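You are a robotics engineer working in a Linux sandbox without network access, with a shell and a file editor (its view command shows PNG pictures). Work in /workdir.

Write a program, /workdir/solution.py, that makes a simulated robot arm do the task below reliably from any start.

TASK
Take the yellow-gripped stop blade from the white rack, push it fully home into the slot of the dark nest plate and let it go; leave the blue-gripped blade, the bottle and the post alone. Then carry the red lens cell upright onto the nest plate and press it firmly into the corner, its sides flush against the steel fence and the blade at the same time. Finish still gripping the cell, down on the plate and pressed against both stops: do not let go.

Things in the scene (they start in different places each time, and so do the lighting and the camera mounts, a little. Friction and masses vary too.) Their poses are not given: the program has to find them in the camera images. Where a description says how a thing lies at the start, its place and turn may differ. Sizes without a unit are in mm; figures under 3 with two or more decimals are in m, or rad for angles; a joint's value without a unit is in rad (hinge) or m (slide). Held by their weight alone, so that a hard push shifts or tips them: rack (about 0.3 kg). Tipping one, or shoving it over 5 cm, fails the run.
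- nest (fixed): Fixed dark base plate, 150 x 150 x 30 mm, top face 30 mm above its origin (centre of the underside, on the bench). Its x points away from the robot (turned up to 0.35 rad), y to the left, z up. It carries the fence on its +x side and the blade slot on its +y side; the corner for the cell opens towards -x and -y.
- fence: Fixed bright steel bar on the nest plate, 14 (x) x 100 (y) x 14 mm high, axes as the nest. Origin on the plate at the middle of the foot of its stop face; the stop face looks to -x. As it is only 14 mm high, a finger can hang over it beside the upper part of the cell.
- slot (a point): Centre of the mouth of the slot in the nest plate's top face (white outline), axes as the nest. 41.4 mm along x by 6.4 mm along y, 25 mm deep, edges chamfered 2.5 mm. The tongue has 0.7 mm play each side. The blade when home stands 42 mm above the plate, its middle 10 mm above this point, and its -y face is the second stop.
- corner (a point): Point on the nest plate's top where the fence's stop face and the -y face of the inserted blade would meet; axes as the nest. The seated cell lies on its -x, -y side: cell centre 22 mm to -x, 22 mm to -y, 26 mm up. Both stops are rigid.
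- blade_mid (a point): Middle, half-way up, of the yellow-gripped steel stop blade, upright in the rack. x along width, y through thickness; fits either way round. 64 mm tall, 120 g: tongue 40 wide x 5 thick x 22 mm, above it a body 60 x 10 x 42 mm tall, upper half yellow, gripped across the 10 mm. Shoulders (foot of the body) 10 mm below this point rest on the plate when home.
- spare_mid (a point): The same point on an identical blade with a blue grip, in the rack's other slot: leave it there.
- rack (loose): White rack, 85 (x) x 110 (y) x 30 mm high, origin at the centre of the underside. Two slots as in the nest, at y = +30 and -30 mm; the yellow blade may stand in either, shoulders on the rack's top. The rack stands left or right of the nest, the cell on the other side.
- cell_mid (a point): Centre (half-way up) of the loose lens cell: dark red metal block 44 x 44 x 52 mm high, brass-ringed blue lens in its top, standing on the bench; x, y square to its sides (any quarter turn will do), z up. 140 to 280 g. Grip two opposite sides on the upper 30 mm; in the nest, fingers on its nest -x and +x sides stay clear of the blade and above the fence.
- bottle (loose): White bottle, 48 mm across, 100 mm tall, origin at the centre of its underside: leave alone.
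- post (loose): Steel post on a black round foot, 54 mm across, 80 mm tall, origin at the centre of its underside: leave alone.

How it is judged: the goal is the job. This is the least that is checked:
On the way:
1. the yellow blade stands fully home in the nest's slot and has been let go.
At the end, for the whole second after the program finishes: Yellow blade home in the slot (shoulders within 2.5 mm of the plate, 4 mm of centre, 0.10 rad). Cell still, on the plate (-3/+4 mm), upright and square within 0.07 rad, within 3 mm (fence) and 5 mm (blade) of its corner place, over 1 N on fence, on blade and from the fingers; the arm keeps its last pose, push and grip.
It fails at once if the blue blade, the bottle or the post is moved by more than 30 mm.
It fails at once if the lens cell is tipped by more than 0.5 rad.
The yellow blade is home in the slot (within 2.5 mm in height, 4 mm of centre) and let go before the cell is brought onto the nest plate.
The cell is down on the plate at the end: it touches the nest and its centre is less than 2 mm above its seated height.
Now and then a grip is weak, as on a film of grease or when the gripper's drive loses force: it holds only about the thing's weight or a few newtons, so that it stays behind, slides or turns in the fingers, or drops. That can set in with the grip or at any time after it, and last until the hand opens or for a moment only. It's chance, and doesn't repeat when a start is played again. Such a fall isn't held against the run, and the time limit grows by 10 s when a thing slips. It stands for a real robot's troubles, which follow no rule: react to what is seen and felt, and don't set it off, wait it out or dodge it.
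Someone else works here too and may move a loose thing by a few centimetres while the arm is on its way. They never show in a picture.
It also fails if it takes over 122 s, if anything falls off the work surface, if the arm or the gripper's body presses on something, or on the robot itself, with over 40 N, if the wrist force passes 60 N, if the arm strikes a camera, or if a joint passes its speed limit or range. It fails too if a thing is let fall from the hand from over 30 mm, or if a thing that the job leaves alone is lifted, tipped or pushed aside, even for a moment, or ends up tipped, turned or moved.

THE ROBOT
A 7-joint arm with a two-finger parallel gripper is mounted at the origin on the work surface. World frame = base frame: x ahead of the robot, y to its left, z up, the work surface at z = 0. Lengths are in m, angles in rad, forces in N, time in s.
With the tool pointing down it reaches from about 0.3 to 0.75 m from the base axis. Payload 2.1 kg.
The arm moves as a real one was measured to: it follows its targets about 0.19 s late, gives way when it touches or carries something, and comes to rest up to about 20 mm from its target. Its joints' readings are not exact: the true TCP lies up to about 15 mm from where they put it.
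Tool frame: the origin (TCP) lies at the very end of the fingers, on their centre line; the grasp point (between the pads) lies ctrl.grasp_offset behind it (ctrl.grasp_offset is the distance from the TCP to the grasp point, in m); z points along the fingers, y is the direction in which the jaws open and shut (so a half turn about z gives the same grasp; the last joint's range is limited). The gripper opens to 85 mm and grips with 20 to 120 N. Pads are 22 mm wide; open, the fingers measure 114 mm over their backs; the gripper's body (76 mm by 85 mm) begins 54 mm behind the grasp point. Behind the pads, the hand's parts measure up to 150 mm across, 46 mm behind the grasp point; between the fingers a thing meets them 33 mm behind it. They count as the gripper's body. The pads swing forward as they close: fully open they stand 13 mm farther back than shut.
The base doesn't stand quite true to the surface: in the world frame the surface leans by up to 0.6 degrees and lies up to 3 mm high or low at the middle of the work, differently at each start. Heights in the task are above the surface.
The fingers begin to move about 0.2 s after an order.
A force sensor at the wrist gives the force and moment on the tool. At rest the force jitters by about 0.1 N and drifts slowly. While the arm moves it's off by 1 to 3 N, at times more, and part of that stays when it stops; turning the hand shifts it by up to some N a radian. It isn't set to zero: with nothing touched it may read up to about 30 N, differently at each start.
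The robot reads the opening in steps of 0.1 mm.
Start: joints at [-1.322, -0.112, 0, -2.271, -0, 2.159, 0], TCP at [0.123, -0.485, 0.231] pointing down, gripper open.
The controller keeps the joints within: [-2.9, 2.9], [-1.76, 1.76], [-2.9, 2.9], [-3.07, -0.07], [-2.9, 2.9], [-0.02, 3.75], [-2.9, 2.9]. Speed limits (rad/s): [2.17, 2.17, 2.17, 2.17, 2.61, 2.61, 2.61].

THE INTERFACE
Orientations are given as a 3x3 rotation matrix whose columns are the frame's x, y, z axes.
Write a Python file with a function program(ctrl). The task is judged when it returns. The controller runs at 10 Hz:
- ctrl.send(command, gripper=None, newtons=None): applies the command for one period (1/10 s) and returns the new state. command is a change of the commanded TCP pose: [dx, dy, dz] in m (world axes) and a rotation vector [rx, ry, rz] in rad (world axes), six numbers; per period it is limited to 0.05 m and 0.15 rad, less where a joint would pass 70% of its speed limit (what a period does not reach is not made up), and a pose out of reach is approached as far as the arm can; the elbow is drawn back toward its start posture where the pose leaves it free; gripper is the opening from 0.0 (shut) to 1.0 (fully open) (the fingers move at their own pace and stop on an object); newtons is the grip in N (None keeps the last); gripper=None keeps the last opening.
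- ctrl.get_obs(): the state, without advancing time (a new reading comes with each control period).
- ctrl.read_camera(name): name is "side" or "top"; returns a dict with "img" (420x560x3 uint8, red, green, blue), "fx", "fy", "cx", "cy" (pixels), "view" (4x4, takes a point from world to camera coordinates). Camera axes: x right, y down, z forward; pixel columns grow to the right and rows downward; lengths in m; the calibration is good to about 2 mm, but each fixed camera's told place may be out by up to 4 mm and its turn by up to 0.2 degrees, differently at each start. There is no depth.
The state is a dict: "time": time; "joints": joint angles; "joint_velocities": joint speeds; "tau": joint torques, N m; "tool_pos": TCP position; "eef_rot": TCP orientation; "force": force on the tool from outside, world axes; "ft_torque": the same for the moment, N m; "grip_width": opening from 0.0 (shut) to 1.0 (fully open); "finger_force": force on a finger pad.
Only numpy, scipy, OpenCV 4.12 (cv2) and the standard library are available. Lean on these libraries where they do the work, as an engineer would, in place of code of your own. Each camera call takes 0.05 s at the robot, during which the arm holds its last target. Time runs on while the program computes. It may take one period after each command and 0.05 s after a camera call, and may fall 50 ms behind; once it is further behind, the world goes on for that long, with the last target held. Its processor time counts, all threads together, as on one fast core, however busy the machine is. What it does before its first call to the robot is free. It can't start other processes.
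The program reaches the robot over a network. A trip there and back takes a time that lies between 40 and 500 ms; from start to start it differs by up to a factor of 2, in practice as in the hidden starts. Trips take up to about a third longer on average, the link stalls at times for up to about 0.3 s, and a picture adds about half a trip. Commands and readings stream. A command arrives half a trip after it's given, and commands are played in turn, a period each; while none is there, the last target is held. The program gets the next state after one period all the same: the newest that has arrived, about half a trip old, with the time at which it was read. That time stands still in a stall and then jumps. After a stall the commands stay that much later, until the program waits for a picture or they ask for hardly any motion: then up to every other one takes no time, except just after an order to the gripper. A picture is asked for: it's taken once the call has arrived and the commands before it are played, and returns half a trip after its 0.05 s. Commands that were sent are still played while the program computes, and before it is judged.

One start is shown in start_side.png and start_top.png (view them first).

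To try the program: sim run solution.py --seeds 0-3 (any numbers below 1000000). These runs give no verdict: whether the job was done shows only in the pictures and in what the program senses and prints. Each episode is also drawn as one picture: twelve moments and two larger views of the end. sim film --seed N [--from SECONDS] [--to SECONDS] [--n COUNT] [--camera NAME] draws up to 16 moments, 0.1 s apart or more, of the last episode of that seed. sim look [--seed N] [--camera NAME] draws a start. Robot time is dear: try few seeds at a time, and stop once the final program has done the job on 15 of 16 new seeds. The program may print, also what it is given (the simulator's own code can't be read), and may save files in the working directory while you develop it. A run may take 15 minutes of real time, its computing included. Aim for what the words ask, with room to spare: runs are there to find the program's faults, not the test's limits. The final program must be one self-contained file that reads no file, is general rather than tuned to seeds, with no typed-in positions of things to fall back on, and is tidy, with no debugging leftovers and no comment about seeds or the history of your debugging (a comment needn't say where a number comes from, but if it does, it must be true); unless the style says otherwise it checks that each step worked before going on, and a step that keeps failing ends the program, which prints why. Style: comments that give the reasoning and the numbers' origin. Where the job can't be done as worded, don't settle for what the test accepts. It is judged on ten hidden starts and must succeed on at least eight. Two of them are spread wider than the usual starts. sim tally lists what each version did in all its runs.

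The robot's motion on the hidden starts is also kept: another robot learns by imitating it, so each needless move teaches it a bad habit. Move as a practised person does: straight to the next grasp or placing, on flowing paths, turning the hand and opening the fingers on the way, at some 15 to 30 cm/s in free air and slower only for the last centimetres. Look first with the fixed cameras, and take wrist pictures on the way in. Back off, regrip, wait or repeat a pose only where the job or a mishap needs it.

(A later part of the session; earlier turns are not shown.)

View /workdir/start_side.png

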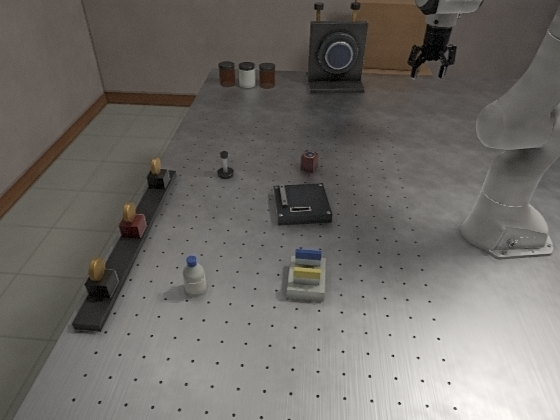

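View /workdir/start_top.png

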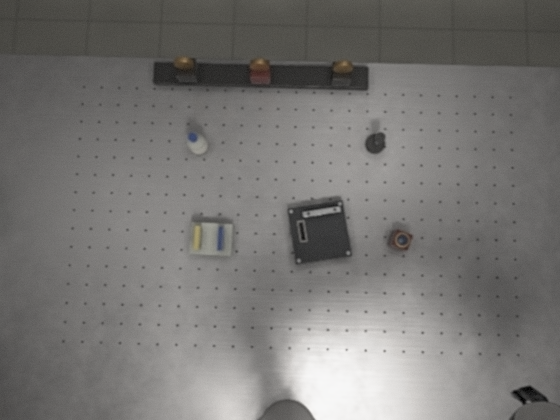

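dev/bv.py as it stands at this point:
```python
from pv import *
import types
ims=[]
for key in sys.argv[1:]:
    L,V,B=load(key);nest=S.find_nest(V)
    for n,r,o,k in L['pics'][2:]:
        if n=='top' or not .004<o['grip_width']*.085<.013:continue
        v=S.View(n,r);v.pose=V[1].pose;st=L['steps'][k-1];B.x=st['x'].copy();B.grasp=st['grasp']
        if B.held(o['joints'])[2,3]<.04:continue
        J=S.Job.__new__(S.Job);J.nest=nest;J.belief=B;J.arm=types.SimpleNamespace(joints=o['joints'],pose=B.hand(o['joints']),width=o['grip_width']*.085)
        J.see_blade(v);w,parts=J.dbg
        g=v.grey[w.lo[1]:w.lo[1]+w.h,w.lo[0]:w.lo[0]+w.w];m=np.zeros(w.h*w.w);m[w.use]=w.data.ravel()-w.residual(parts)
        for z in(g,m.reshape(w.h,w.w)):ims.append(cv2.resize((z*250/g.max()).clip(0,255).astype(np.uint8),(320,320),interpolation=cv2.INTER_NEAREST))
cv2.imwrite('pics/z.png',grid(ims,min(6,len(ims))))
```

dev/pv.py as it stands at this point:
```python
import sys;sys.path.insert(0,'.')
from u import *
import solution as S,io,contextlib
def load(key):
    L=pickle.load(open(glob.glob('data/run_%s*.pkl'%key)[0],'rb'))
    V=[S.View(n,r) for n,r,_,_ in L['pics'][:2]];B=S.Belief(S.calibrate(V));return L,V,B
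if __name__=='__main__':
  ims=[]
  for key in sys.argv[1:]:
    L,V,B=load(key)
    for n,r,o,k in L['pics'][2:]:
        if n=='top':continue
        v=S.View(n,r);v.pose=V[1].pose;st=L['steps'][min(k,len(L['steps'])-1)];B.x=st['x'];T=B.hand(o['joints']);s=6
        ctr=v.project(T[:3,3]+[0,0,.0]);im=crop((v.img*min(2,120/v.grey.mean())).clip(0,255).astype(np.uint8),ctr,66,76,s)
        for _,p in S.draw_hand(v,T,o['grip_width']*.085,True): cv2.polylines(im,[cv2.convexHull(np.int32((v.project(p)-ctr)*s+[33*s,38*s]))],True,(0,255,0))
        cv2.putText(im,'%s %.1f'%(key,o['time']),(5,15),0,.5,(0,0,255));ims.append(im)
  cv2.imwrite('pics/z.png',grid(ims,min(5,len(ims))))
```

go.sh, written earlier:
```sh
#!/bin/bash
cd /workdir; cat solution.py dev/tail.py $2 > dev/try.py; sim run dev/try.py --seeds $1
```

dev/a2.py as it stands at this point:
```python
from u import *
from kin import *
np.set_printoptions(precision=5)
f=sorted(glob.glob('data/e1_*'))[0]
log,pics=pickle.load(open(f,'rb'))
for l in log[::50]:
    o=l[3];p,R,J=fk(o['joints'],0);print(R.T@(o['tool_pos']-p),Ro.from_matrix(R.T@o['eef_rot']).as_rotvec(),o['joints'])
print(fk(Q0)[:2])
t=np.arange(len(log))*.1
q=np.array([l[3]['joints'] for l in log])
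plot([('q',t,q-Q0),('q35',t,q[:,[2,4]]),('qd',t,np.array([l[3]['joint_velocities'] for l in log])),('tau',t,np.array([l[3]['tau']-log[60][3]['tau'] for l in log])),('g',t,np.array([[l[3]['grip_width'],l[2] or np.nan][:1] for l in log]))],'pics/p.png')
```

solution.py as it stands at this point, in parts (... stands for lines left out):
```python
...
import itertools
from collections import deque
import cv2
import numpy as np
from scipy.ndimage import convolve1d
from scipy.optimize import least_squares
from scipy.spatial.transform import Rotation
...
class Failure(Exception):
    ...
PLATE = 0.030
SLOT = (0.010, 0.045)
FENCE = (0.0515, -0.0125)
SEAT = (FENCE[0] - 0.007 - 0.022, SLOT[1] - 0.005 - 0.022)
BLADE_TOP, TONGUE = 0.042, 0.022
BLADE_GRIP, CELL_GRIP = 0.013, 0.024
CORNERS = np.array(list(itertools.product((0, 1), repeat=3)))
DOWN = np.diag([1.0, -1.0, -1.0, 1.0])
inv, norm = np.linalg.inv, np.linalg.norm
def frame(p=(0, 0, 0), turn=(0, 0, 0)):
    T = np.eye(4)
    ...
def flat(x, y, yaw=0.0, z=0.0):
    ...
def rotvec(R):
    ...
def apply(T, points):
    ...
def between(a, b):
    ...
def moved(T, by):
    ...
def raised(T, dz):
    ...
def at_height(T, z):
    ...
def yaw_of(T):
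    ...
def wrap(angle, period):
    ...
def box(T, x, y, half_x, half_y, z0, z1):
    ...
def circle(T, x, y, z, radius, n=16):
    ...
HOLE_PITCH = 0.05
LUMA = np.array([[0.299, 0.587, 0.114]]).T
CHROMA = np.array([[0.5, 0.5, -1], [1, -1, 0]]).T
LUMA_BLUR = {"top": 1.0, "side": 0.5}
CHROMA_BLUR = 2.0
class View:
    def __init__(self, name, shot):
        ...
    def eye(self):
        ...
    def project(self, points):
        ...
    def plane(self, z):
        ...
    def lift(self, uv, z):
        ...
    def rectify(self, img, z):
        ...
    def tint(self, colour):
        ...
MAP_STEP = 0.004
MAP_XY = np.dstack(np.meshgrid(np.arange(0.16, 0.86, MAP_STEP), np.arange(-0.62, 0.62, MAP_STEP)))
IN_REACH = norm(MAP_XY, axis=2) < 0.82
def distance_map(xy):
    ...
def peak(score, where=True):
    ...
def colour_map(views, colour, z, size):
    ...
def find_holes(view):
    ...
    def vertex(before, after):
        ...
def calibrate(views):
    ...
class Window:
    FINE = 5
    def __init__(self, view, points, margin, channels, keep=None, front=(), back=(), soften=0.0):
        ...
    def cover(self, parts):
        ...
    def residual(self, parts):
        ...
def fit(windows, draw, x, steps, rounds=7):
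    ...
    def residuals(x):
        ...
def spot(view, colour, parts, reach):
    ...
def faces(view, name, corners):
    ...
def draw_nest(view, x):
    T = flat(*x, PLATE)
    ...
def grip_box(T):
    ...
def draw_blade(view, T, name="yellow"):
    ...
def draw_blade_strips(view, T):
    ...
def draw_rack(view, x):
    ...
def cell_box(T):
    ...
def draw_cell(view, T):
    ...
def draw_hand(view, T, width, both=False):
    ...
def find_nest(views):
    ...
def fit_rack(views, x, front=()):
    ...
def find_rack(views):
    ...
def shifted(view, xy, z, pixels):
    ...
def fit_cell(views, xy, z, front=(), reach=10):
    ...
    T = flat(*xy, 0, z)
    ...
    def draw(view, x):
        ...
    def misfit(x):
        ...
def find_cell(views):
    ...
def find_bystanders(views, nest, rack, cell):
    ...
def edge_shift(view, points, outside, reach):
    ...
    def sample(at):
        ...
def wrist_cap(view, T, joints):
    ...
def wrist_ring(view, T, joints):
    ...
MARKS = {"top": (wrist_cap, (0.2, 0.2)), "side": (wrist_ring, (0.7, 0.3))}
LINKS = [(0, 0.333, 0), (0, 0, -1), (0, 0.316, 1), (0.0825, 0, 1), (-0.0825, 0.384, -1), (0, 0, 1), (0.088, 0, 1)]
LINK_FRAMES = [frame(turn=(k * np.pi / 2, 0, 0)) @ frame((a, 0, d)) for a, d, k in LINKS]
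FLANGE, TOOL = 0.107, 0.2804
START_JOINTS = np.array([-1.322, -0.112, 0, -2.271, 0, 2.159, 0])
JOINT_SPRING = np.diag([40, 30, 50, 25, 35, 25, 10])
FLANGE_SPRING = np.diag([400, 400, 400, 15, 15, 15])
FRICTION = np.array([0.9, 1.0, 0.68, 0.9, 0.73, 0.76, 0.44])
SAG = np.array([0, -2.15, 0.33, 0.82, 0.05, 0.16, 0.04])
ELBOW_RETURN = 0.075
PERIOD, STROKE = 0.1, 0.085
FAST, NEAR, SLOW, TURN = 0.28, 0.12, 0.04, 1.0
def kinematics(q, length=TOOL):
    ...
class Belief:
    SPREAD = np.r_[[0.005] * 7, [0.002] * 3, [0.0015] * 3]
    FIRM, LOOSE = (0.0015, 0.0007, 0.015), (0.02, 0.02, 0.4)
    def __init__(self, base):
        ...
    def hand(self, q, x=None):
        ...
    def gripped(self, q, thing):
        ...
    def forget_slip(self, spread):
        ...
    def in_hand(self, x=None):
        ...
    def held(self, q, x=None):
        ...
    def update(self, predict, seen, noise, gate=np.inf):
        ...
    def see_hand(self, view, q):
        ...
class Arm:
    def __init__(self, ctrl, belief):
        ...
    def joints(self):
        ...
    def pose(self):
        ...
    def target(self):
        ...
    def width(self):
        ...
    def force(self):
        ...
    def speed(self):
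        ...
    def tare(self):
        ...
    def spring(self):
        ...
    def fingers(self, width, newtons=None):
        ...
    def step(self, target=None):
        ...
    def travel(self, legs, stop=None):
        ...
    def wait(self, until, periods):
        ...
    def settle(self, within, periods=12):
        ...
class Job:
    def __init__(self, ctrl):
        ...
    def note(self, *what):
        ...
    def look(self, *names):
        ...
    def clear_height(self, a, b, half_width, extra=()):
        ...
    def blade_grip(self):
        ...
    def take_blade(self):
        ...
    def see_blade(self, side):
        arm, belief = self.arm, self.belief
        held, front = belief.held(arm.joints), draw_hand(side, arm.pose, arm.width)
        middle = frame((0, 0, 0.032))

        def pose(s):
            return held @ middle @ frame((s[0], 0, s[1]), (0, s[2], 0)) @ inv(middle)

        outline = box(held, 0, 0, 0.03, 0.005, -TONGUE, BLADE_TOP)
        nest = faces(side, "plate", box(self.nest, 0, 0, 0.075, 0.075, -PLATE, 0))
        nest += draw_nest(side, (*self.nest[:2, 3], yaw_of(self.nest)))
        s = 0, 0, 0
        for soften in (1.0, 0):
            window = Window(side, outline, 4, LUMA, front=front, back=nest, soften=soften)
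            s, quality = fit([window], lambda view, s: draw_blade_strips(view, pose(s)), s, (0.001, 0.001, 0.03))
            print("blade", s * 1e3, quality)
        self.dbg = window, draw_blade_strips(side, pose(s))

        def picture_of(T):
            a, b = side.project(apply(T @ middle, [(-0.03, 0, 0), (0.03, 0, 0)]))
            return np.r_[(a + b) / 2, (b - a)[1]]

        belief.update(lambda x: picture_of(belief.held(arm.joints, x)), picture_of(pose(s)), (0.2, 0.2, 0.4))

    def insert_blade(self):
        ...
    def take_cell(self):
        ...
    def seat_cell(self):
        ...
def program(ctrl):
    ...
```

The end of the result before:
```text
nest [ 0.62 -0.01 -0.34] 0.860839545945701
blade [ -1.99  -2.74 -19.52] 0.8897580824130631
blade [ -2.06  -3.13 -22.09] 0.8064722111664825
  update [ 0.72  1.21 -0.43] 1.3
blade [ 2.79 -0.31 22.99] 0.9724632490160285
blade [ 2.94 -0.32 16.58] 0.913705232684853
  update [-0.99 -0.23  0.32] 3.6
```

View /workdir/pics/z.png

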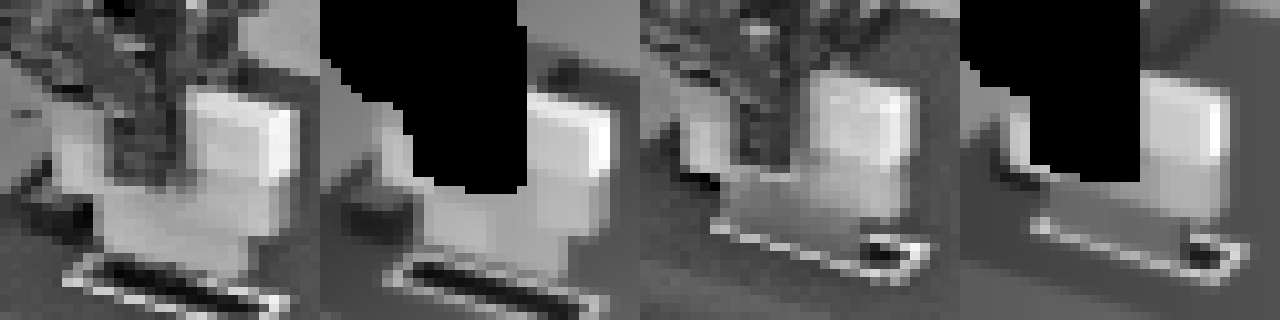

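```bash
cd /workdir; dev/go.sh 11-12; dev/go.sh 15
```

```text
seed 11: ran (17.39 s, 0.33 s of it while the program computed)
  peaks (forces smoothed over 0.04 s; joint_speed as a share of its limit): {'wrist_N': 16.81, 'joint_speed': 0.38}
  printed:
    nest [ 0.618 -0.018 -0.335] 0.9169525887092838
    rack [0.572 0.308 2.922] 0.9843568969984137
    cell [ 0.592 -0.338  0.899] 0.9647461548072294
    bystanders [0.7   0.196] 0.25532573 [ 0.724 -0.244] 0.47373867
      update [1.003 0.722] 0.8
      update [1.227 0.406] 1.3
    6.1 over blade err [ 1.1 -0.2 -1.7  0.4  5.6  0.6] F [ 0.3  0.3 -0.6] w 45.0 0.0
    rack [0.573 0.308 2.941] 0.9287184119880373
    8.0 at blade err [ 0.7 -0.1 -1.1  2.8  2.1 -0.6] F [-0.1 -0.2 -0. ] w 45.0 0.0
      update [ 0.182 -0.475] 1.1
    rack [0.573 0.307 2.918] 0.949673265222132
    9.0 gripped err [ 1.8 -0.6 -1.3  1.   1.6 -1.3] F [-0.7 -1.   0.1] w 8.9 79.5
      update [ 0.344 -0.308] 1.6
      update [-0.846  0.098] 1.1
    blade [ 4.347 -5.252 16.496] 0.9049578849417673
    blade [ 4.426 -5.308 18.155] 0.7621682145903402
      update [-1.395  1.188  0.334] 3.1
    12.6 over slot err [-0.8  1.6 -2.3 -1.3  2.6  1.6] F [ 0.3 -0.5 -1.4] w 8.9 79.5
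    13.9 mouth err [ 0.2  0.9  0.4 -6.1  0.9  1. ] F [-0.1  0.3 -0. ] w 8.9 79.6
    15.6 pushed [ 2.333  1.706 20.094] err [ 2.6  0.8 32.1  4.6 -9.8 -3.4] F [-3.4  0.5 15.6] w 8.9 81.8
      update [-0.165 -0.164] 0.5
    Stopped: miss
    KEY 1ee43b76
seed 12: ran (15.62 s, 0.51 s of it while the program computed)
  peaks (forces smoothed over 0.04 s; joint_speed as a share of its limit): {'wrist_N': 20.64, 'joint_speed': 0.2}
  printed:
    nest [ 0.464 -0.05  -0.227] 0.8690910890167413
    rack [ 0.485 -0.31   2.907] 0.9812316716011759
    cell [0.381 0.368 1.209] 0.9740000253226934
    bystanders [0.768 0.252] 0.22186077 [ 0.728 -0.188] 0.5579803
      update [-1.73   0.324] 0.9
      update [-1.133 -0.288] 1.4
    4.5 over blade err [ 1.   0.  -0.1  0.8  0.7  0.8] F [-0.2  0.1 -0.4] w 45.0 0.0
    rack [ 0.485 -0.31   2.886] 0.9874511315548632
    6.0 at blade err [-0.4  1.5 -0.4  5.9  0.9  1.9] F [-0.3  0.1 -0.2] w 45.0 0.0
      update [-0.443  0.134] 0.7
    rack [ 0.485 -0.309  3.015] 0.9355452123753176
    7.2 gripped err [ 0.9 -2.1  0.3 -1.   0.2  0.3] F [ 0.1 -0.5  0.1] w 9.5 18.8
      update [ 0.612 -0.01 ] 1.3
      update [ 0.024 -0.09 ] 0.2
    blade [-0.541 -3.216 -5.067] 0.5928989877601971
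    blade [-0.477 -2.653  7.676] 0.48245568142065
      update [0.126 0.843 0.134] 2.2
    10.5 over slot err [-2.8  0.2  0.8 -2.1 -0.3 -0.1] F [-0.1  0.3 -1. ] w 8.9 79.5
    12.1 mouth err [-1.   0.2  0.3 -0.4  1.   0.7] F [ 0.  -0.8  0.2] w 8.9 79.5
    13.8 pushed [ 5.362  1.028 19.042] err [  5.2  -0.1  31.1  -5.2 -18.7   0.8] F [-4.9 -0.5 19.9] w 8.9 82.4
      update [ 0.142 -0.218] 0.6
    Stopped: miss
    KEY 751edb10
seed 11 drawn, picture: /workdir/pics/film_21_11.png
seed 12 drawn, picture: /workdir/pics/film_21_12.png
2 run
seed 15: ran (19.49 s, 0.44 s of it while the program computed)
  peaks (forces smoothed over 0.04 s; joint_speed as a share of its limit): {'wrist_N': 19.91, 'joint_speed': 0.36}
  printed:
    nest [ 0.5   -0.005 -0.319] 0.9204352101120028
    rack [0.458 0.252 3.045] 0.9903322963479164
    cell [ 0.447 -0.314  0.498] 0.9730240418331111
    bystanders [0.74  0.232] 0.18870543 [ 0.776 -0.264] 0.4519844
      update [0.29  1.834] 1.3
      update [1.325 1.035] 1.4
    6.5 over blade err [ 0.9  0.4 -2.9  4.4  7.   3.9] F [-0.3  0.1  0.4] w 45.0 0.0
    rack [0.46  0.252 3.03 ] 0.9148967787727577
    8.5 at blade err [ 0.7 -0.2 -1.8  1.4  1.4 -2.2] F [-0.5 -0.4 -0.3] w 45.0 0.0
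      update [0.614 0.19 ] 0.8
    rack [0.461 0.252 3.033] 0.8926292615079469
    10.1 gripped err [ 2.2 -0.  -1.6  0.7  1.2 -2. ] F [-0.3 -1.5 -1.6] w 8.9 79.5
      update [-0.492  0.731] 2.6
      update [-0.821 -0.475] 1.5
    blade [  2.361  -5.239 -20.907] 0.5551621789657863
    blade [  2.429  -5.825 -10.346] 0.4563868237645916
      update [-0.973  1.514 -0.19 ] 3.8
    13.8 over slot err [ 0.7 -0.2 -1.   0.5  1.2  0.7] F [-0.2 -0.3 -2.1] w 8.9 79.5
    15.5 mouth err [-0.8  0.4 -0.6  0.1  2.7 -0.2] F [-0.1  0.7 -0.1] w 8.9 79.5
    17.4 pushed [ 4.963  3.358 20.035] err [  5.5   1.6  32.1   4.7 -20.2  -0.1] F [-4.   0.5 19.4] w 8.9 82.4
      update [-0.089 -0.351] 1.0
    Stopped: miss
    KEY 0a9790bb
seed 15 drawn, picture: /workdir/pics/film_22_15.png
1 run
```

```bash
cd /workdir; python3 dev/bv.py 1ee4 751e 0a97; cp pics/z.png pics/z2.png; python3 dev/pv.py 1ee4 751e 0a97 >/dev/null
cat > dev/tr.py <<'E'
from pv import *
P=[]
for key in sys.argv[3:]:
    L,V,B=load(key);st=[s for s in L['steps'] if float(sys.argv[1])<=s['obs']['time']<=float(sys.argv[2])]
    t=np.array([s['obs']['time'] for s in st]);ref=np.array([S.kinematics(s['q'])[0] for s in st]);me=np.array([S.kinematics(s['obs']['joints'])[0] for s in st])
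    e=np.array([S.between(a,b) for a,b in zip(ref,me)])
    P+=[(key+' err mm',t,np.clip(e[:,:3]*1e3,-8,8)),('rot',t,np.clip(e[:,3:]*1e3,-25,25)),('z',t,np.c_[ref[:,2,3],me[:,2,3]]*1e3),('F,finger/10',t,np.array([np.r_[s['obs']['force']-s['zero'],s['obs']['finger_force']/10] for s in st])),('trim',t,np.array([s['trim'] for s in st])*1e3),('drag',t,np.array([s['drag'] for s in st]))]
plot(P,'pics/p.png',H=200 if len(P)<7 else 150)
E
python3 dev/tr.py 3 20 0a97
```

View /workdir/pics/z.png

View /workdir/pics/z2.png

View /workdir/pics/p.png

```text
nest [ 0.62 -0.02 -0.34] 0.9169525887092838
blade [  5.36  -5.33 -29.62] 0.9056736607569617
blade [ 5.55 -6.18  8.46] 0.761677010832903
  update [-1.76  1.34  0.16] 1.3
blade [ 0.22 -1.02 44.64] 0.9278644596745439
blade [ 0.41 -0.26 10.29] 0.8324417466463034
  update [-0.13  0.04  0.18] 0.6
nest [ 0.46 -0.05 -0.23] 0.8690910890167413
blade [ -0.66  -2.53 -14.7 ] 0.592580551236498
blade [-0.55 -2.07  6.43] 0.47838835281117664
  update [0.16 0.67 0.11] 0.6
blade [  0.68  -3.69 -19.57] 0.4927458025470792
blade [ 1.16 -1.6  10.9 ] 0.4767938591648888
  update [-0.45  0.38  0.19] 2.1
nest [ 0.5  -0.01 -0.32] 0.9204352101120028
blade [  1.6   -4.75 -25.38] 0.5551907847405182
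blade [  1.75  -5.38 -11.43] 0.45097234707312295
  update [-0.72  1.45 -0.21] 1.6
blade [ 0.83 -1.71 39.37] 0.6650750552689506
blade [ 1.22 -1.06 36.31] 0.5791298531924167
  update [-0.45  0.17  0.66] 2.2
```

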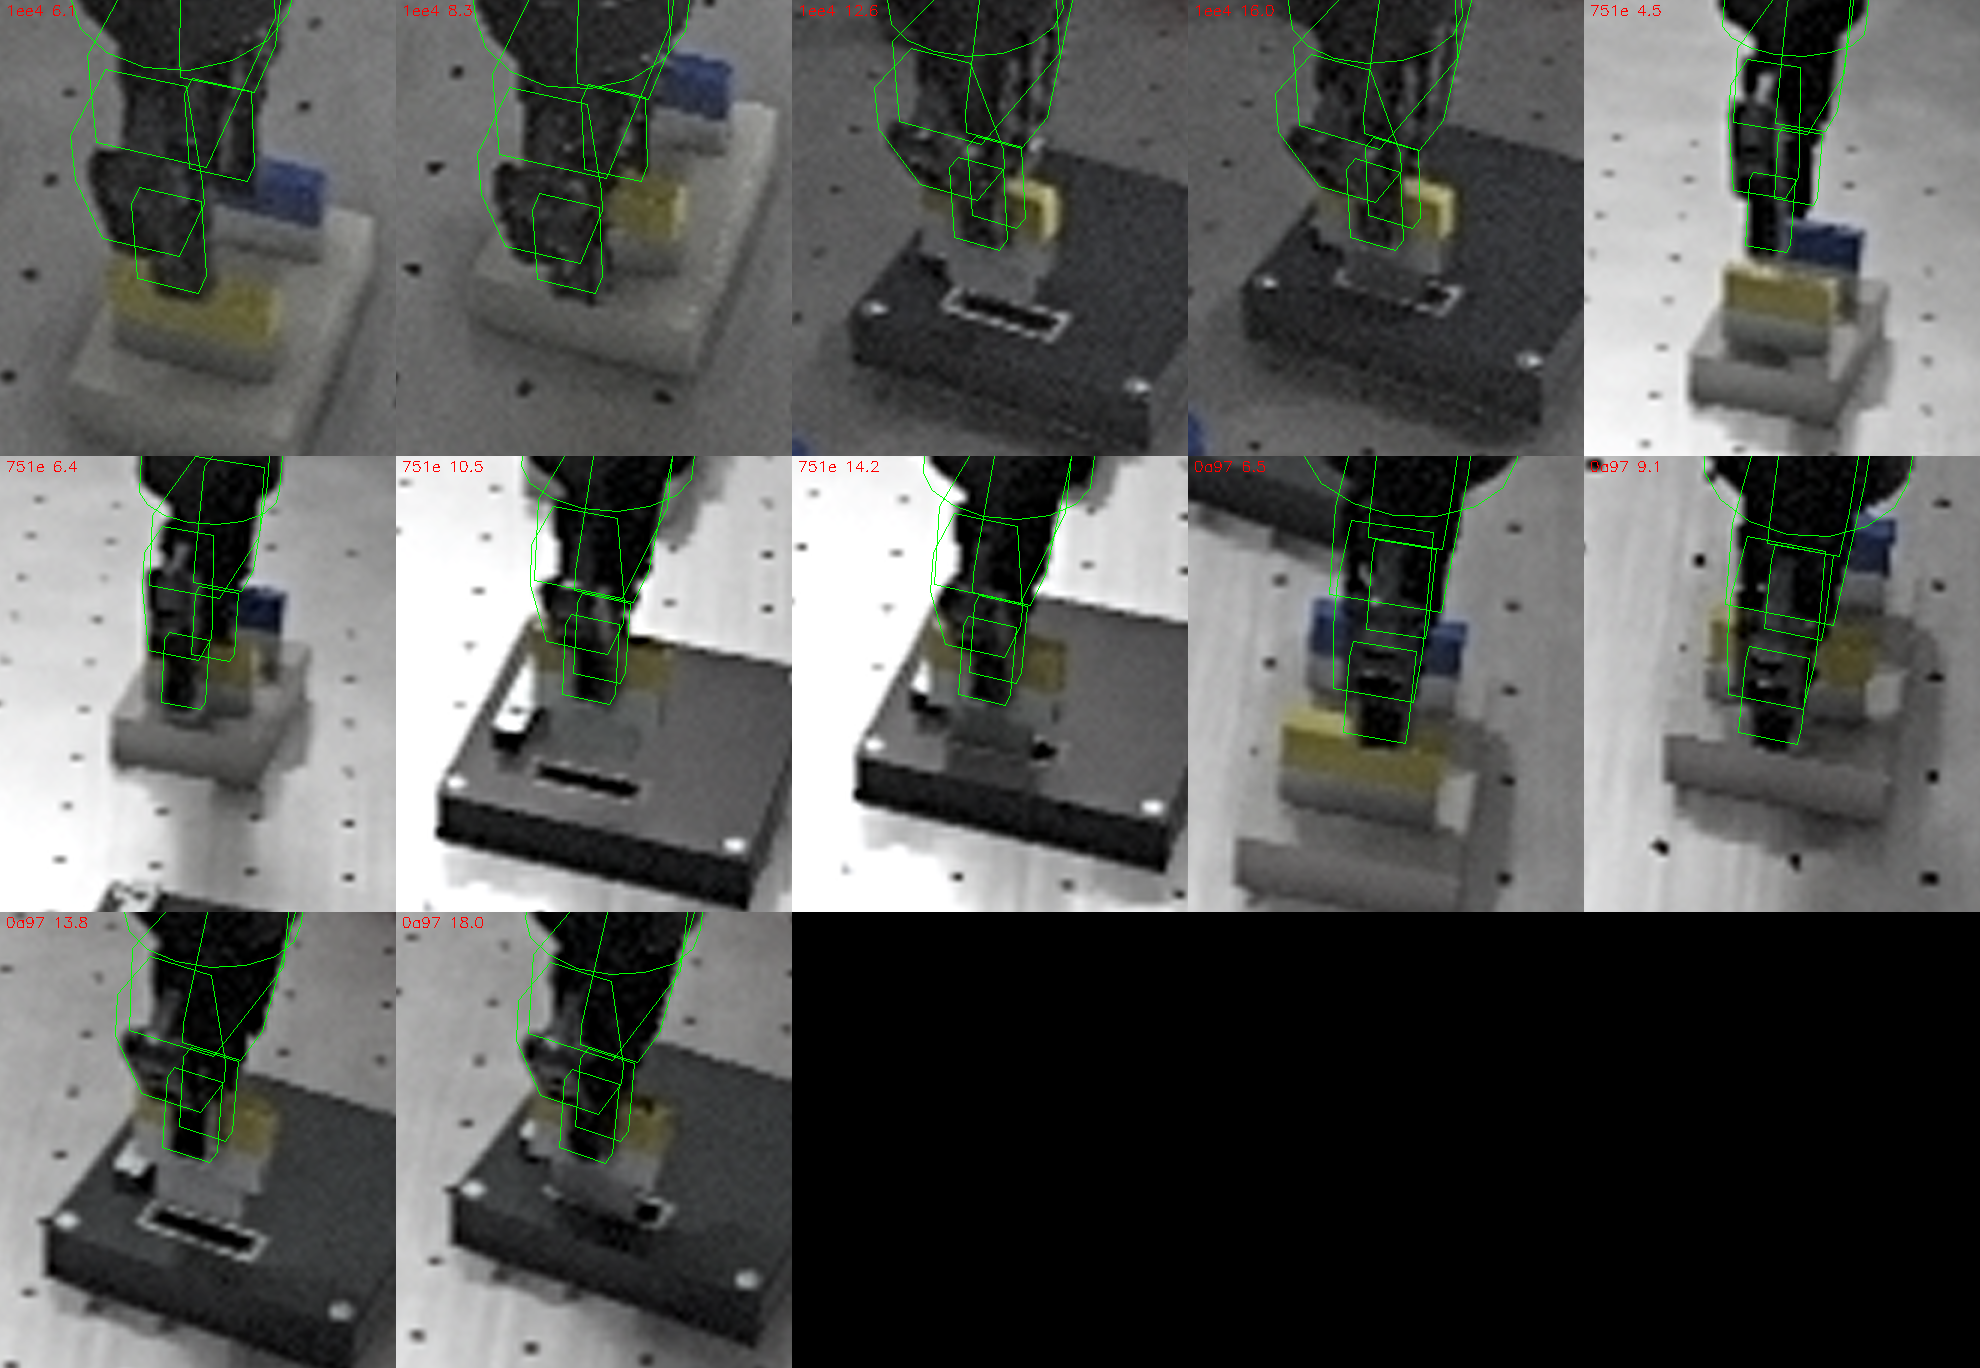

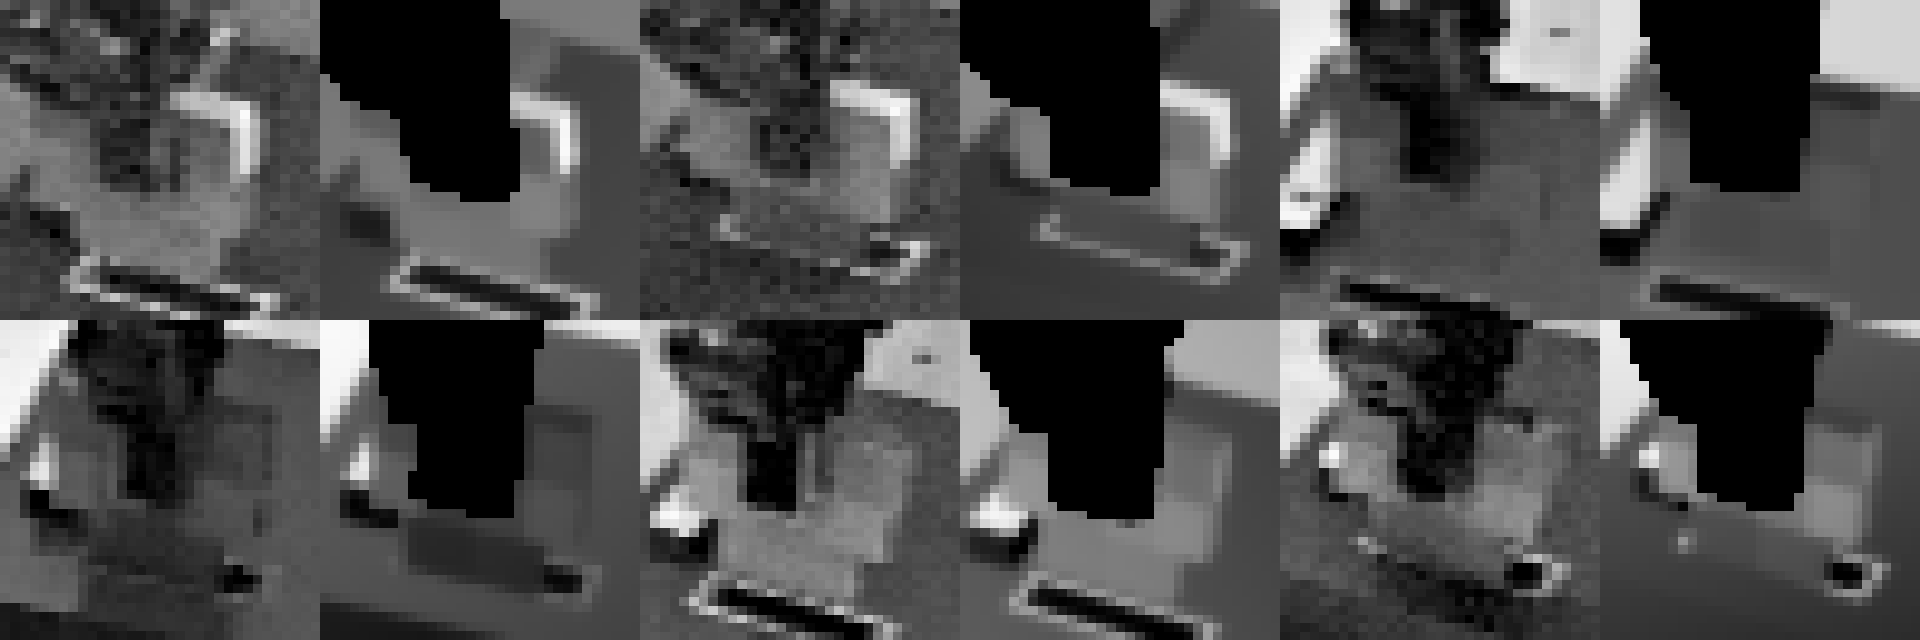

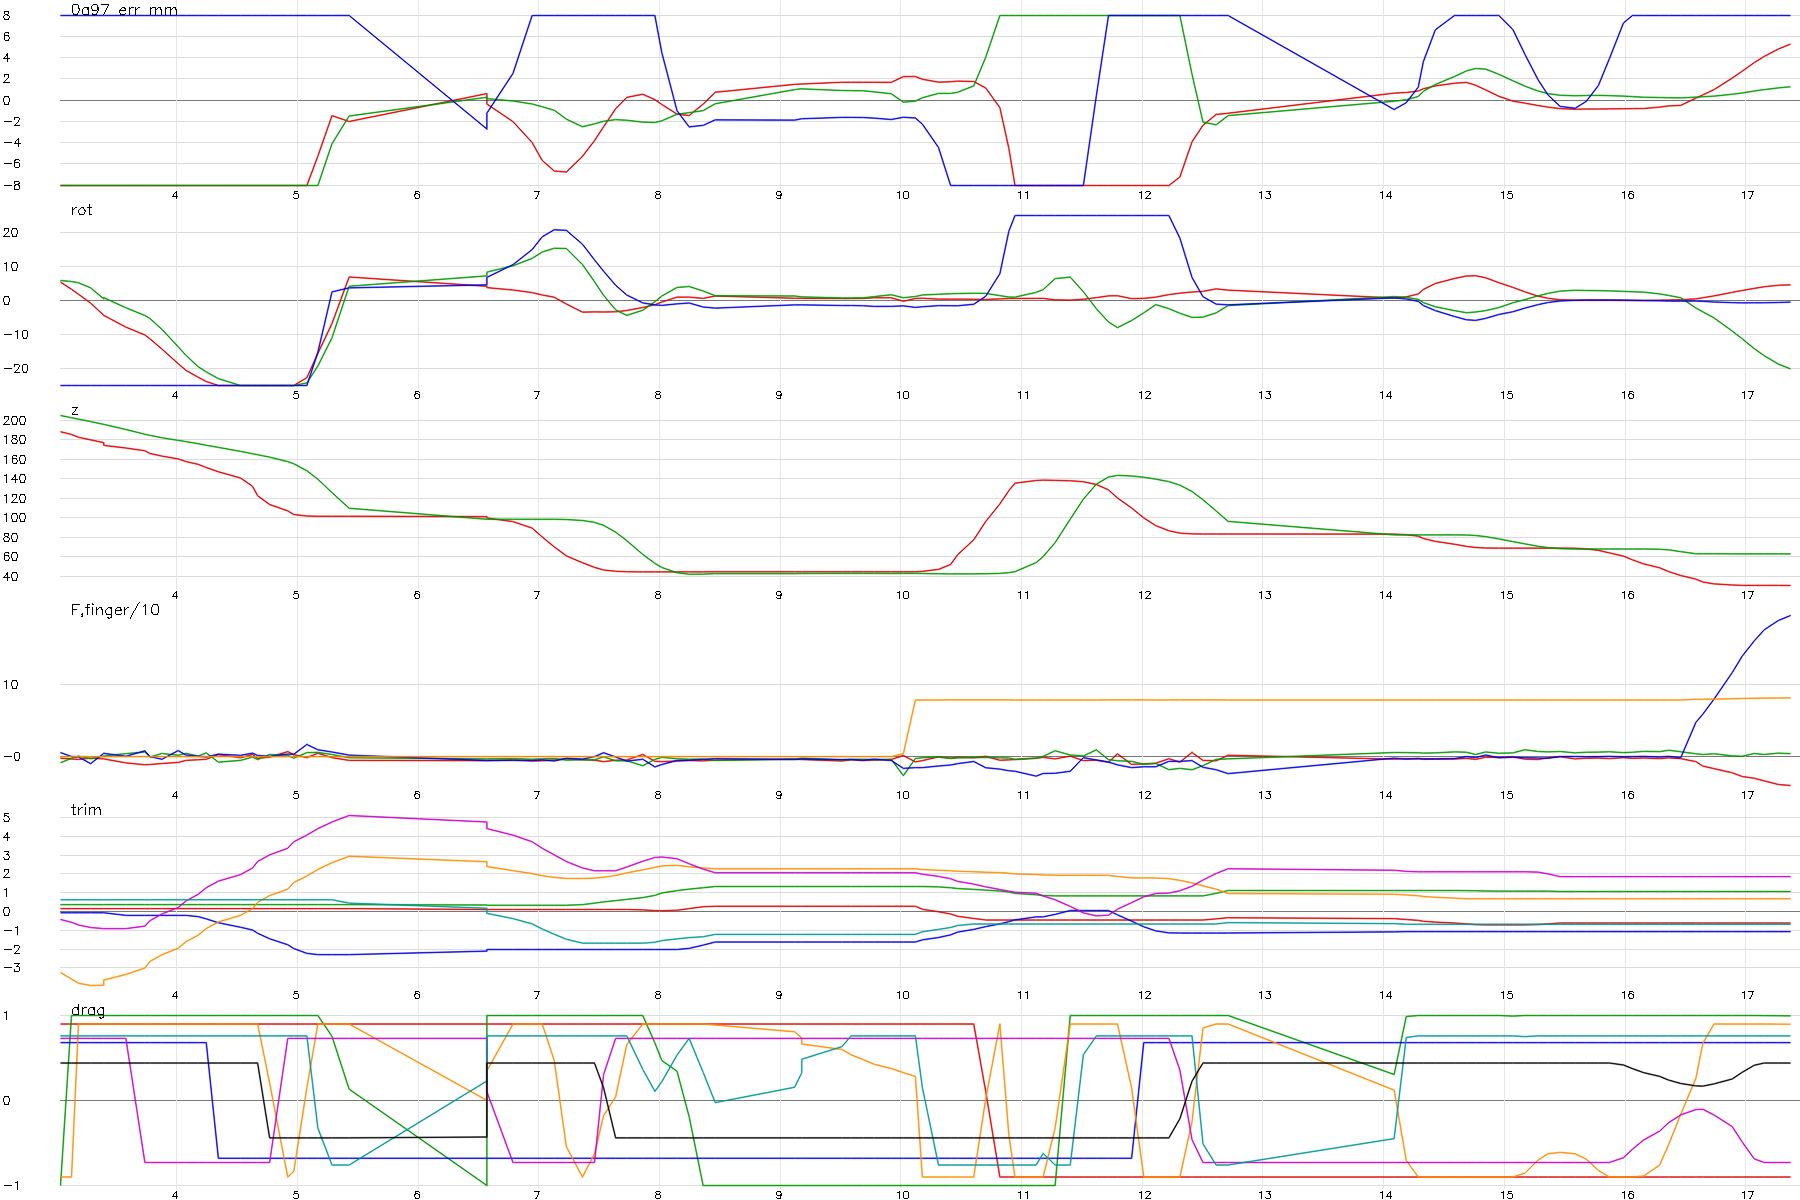

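```bash
cd /workdir; python3 - <<'E'
s=open('solution.py').read()
s=s.replace('''            window = Window(side, outline, 4, LUMA, front=front, back=nest, soften=soften)
            s, quality = fit([window],''','''            window = Window(side, outline, 4, LUMA, front=front, back=nest, soften=soften)
            s, quality = fit([Window(side, grip_box(held), 8, CHROMA, front=front), window],''')
s=s.replace("self.dbg = window, draw_blade_strips(side, pose(s))","self.dbg = window, draw_blade_strips(side, pose(s)); self.dbg2 = pose(s) @ middle")
open('solution.py','w').write(s)
E
cat > dev/cal.py <<'E'
from pv import *
import types,copy
np.set_printoptions(precision=2,suppress=True,linewidth=200)
EP=[]
def marks(B,v,q):
    out=None
    for it in range(1):
        T=B.hand(q);P,O=S.MARKS[v.name][0](v,T,q);sh=S.edge_shift(v,P,O,12)
        if sh is None:return None
        return ('mark',v,q,S.apply(S.inv(T),P.mean(0)),v.project(P.mean(0))+sh)
with contextlib.redirect_stdout(io.StringIO()):
  for f in sorted(glob.glob('data/e1_*')):
    log,pics=pickle.load(open(f,'rb'));V=[S.View('top',pics[0][1]),S.View('side',pics[0][0])];B=S.Belief(S.calibrate(V));M=[]
    for a,b,o,n in pics[1:]:
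        for i,sh in enumerate((b,a)):
            v=S.View(V[i].name,sh);v.pose=V[i].pose;M.append(marks(B,v,o['joints']))
    EP.append((f[5:12],B,[m for m in M if m]))
  for f in sorted(glob.glob('data/run_*')):
    L,V,B=load(f[9:17]);nest=S.find_nest(V);M=[];home=nest@S.flat(*S.SLOT)
    for n,r,o,k in L['pics'][2:]:
        v=S.View(n,r);v.pose=V[n=='side'].pose;st=L['steps'][k-1];q=o['joints'];B.x=L['steps'][min(k,len(L['steps'])-1)]['x'].copy()
        if np.linalg.norm(S.kinematics(q)[1][:3]@o['joint_velocities'])<.008: M.append(marks(B,v,q))
        if n=='side' and .004<o['grip_width']*.085<.013:
            B.grasp=st['grasp'];z=B.held(q)[2,3]-.03
            if z<.004: M.append(('home',v,q,st['grasp'],home));continue
            J=S.Job.__new__(S.Job);J.nest=nest;J.belief=copy.deepcopy(B);J.arm=types.SimpleNamespace(joints=q,pose=B.hand(q),width=o['grip_width']*.085)
            J.see_blade(v);M.append(('blade',v,q,st['grasp'],v.project(J.dbg2[:3,3])))
            if z<.026 and o['force'][2]-st['zero'][2]>8:M.append(('touch',v,q,st['grasp'],home))
    B.x=np.zeros(16);EP.append((f[9:13],B,[m for m in M if m]))
pickle.dump(EP,open('data/EP.pkl','wb'))
E
cat > dev/cal2.py <<'E'
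from pv import *
from scipy.optimize import least_squares
np.set_printoptions(precision=2,suppress=True,linewidth=200)
EP=pickle.load(open('data/EP.pkl','rb'));sig=np.r_[[float(sys.argv[1])]*7,[.002]*3,[.0015]*3,.0007,.0003,.01]
def res1(B,M,x,g):
    x=x*sig;g=g*1e-3;r=[]
    for kind,v,q,a,b in M:
        if kind=='mark':
            d=S.flat(0,0,-q[6])[:3,:3]@g[:3] if v.name=='top' else np.r_[g[3:6]]
            r.append((v.project(S.apply(B.hand(q,x),a+d))-b)/((.12,.12) if v.name=='top' else (.6,.2)))
        else:
            B.grasp=a;H=B.held(q,x)@S.frame((0,0,g[6]))
            if kind=='blade':r.append((v.project(S.apply(H,[0,0,.032]))-b)/.3)
            elif kind=='touch':r.append([(H[2,3]-.052)/.0005])
            else:r.append((S.inv(b)@H)[:3,3]/(.0008,.0008,.0003))
    return r
def solve(B,M,g):
    f=lambda x,g:np.concatenate(res1(B,M,x,g)+[x]);x=np.zeros(16)
    r=f(x,g);J=np.array([f(x+d,g)-r for d in np.eye(16)]).T;G=np.array([f(x,g+d)-r for d in np.eye(7)]).T
    return r,J,G
g=np.zeros(7);LIN=[solve(B,M,g) for _,B,M in EP]
H=np.diag(1/np.array([5,5,10,1,1,10,1.])**2);b=np.zeros(7)
for r,J,G in LIN:
    Pm=np.eye(len(r))-J@np.linalg.pinv(J);H+=G.T@Pm@G;b+=G.T@Pm@r
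g=-np.linalg.solve(H,b);print('g',g,np.sqrt(np.diag(np.linalg.inv(H))))
X=[]
for (n,B,M),(r,J,G) in zip(EP,LIN):
    x=-np.linalg.pinv(J)@(r+G@g);X.append(x*sig*1e3);print(n,x*sig*1e3)
    if len(sys.argv)>2:print('     ',*[(m[0] if m[0]!='mark' else m[1].name)[0]+str(np.round(e,1)) for m,e in zip(M,res1(B,M,x,g))])
print(np.mean(X,0));print(np.std(X,0))
E
export OMP_NUM_THREADS=1; python3 dev/cal.py; python3 dev/cal2.py .006 v
```

```text
g [-1.85  3.19 -2.99  0.04  0.33 -2.37  0.63] [0.65 0.57 1.74 0.35 0.36 1.3  0.31]
e1_1467 [ 1.28  3.3   4.44 -3.34 -0.87 -6.31 -0.48  1.52  1.04  0.81  1.24  0.34  0.08  0.    0.    0.  ]
      t[-0.   0.2] s[ 0.3 -0.2] t[ 0.5 -0.5] s[0.3 0.1] t[-0.8  0.3] s[ 0.5 -0.5] t[ 0.6 -0.5] s[-0.9  0.8] t[ 0.  -0.4] s[-0.5  0.3] t[ 0.1 -0.4] s[ 0.2 -1.2]
e1_cba1 [ 1.52  2.77  4.8  -4.49 -0.42 -3.69  0.27 -0.55  2.42 -0.42  0.23 -0.04  0.1   0.    0.    0.  ]
      t[-0.  -0.1] s[0.3 0.4] t[ 0.3 -0.8] s[-0.   0.2] t[-0.2 -0.4] s[-0.1  0. ] t[0.2 0.2] s[-0.1  0.5] t[0.3 0. ] s[-0.1 -0.8] t[ 0.1 -0.1] s[ 0.  -0.9]
0a97 [  3.82   0.95   4.11 -10.99   4.72   6.62  -0.49   0.33   1.28   1.13   0.63   0.07   0.22  -0.37   0.14   2.47]
      t[-1.3  0.5] s[-0.8  0.5] s[-0.8 -0.7] t[ 1.7 -0.5] s[-0.2  0.1] b[-0.3 -1.2] s[-0.2  0.9] b[ 0.4 -0.9] t[-0.2]
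1467 [ 2.49  3.09  2.48 -4.5   2.04  0.83 -0.1   1.91  0.66 -0.91  0.36 -0.42  0.16 -0.31 -0.08  2.21]
      t[-0.6 -1.1] s[-0.7 -0.4] s[-1.3 -0.2] t[1.7 1.6] s[ 0.3 -0. ] b[-0.8 -0.7] s[0.3 0.4] b[ 0.7 -1. ] t[-1.2] t[-1.  -0.8] s[0.6 0.2] s[0.7 0.5] s[-0.6 -0.8]
1ee4 [ 4.93 -2.38  4.48 -7.05  7.97 -2.07  0.34  1.43 -2.73 -0.65  1.11  0.09  0.31 -0.16 -0.    1.13]
      t[ 0.6 -0.8] s[-0.2 -1.6] s[0.4 1.4] t[-0.8  0.7] s[ 0. -1.] b[ 0. -1.] s[0.  0.2] b[ 0.  -0.3] t[-0.6]
751e [ 4.77  3.22  2.9  -1.18  1.59  1.41 -0.08  0.    2.62  0.61  1.33 -0.24  0.29  0.27 -0.11 -1.59]
      s[ 0.2 -0.2] s[-0.3 -0.3] s[-0.1 -0.4] b[-0.3 -0.4] s[-0.1  1. ] b[ 1.  -0.6] t[-1.1]
[ 3.14  1.83  3.87 -5.26  2.51 -0.54 -0.09  0.78  0.88  0.1   0.82 -0.03  0.19 -0.1  -0.01  0.7 ]
[1.46 2.04 0.86 3.1  3.05 4.13 0.32 0.9  1.76 0.78 0.43 0.24 0.09 0.22 0.08 1.4 ]
```

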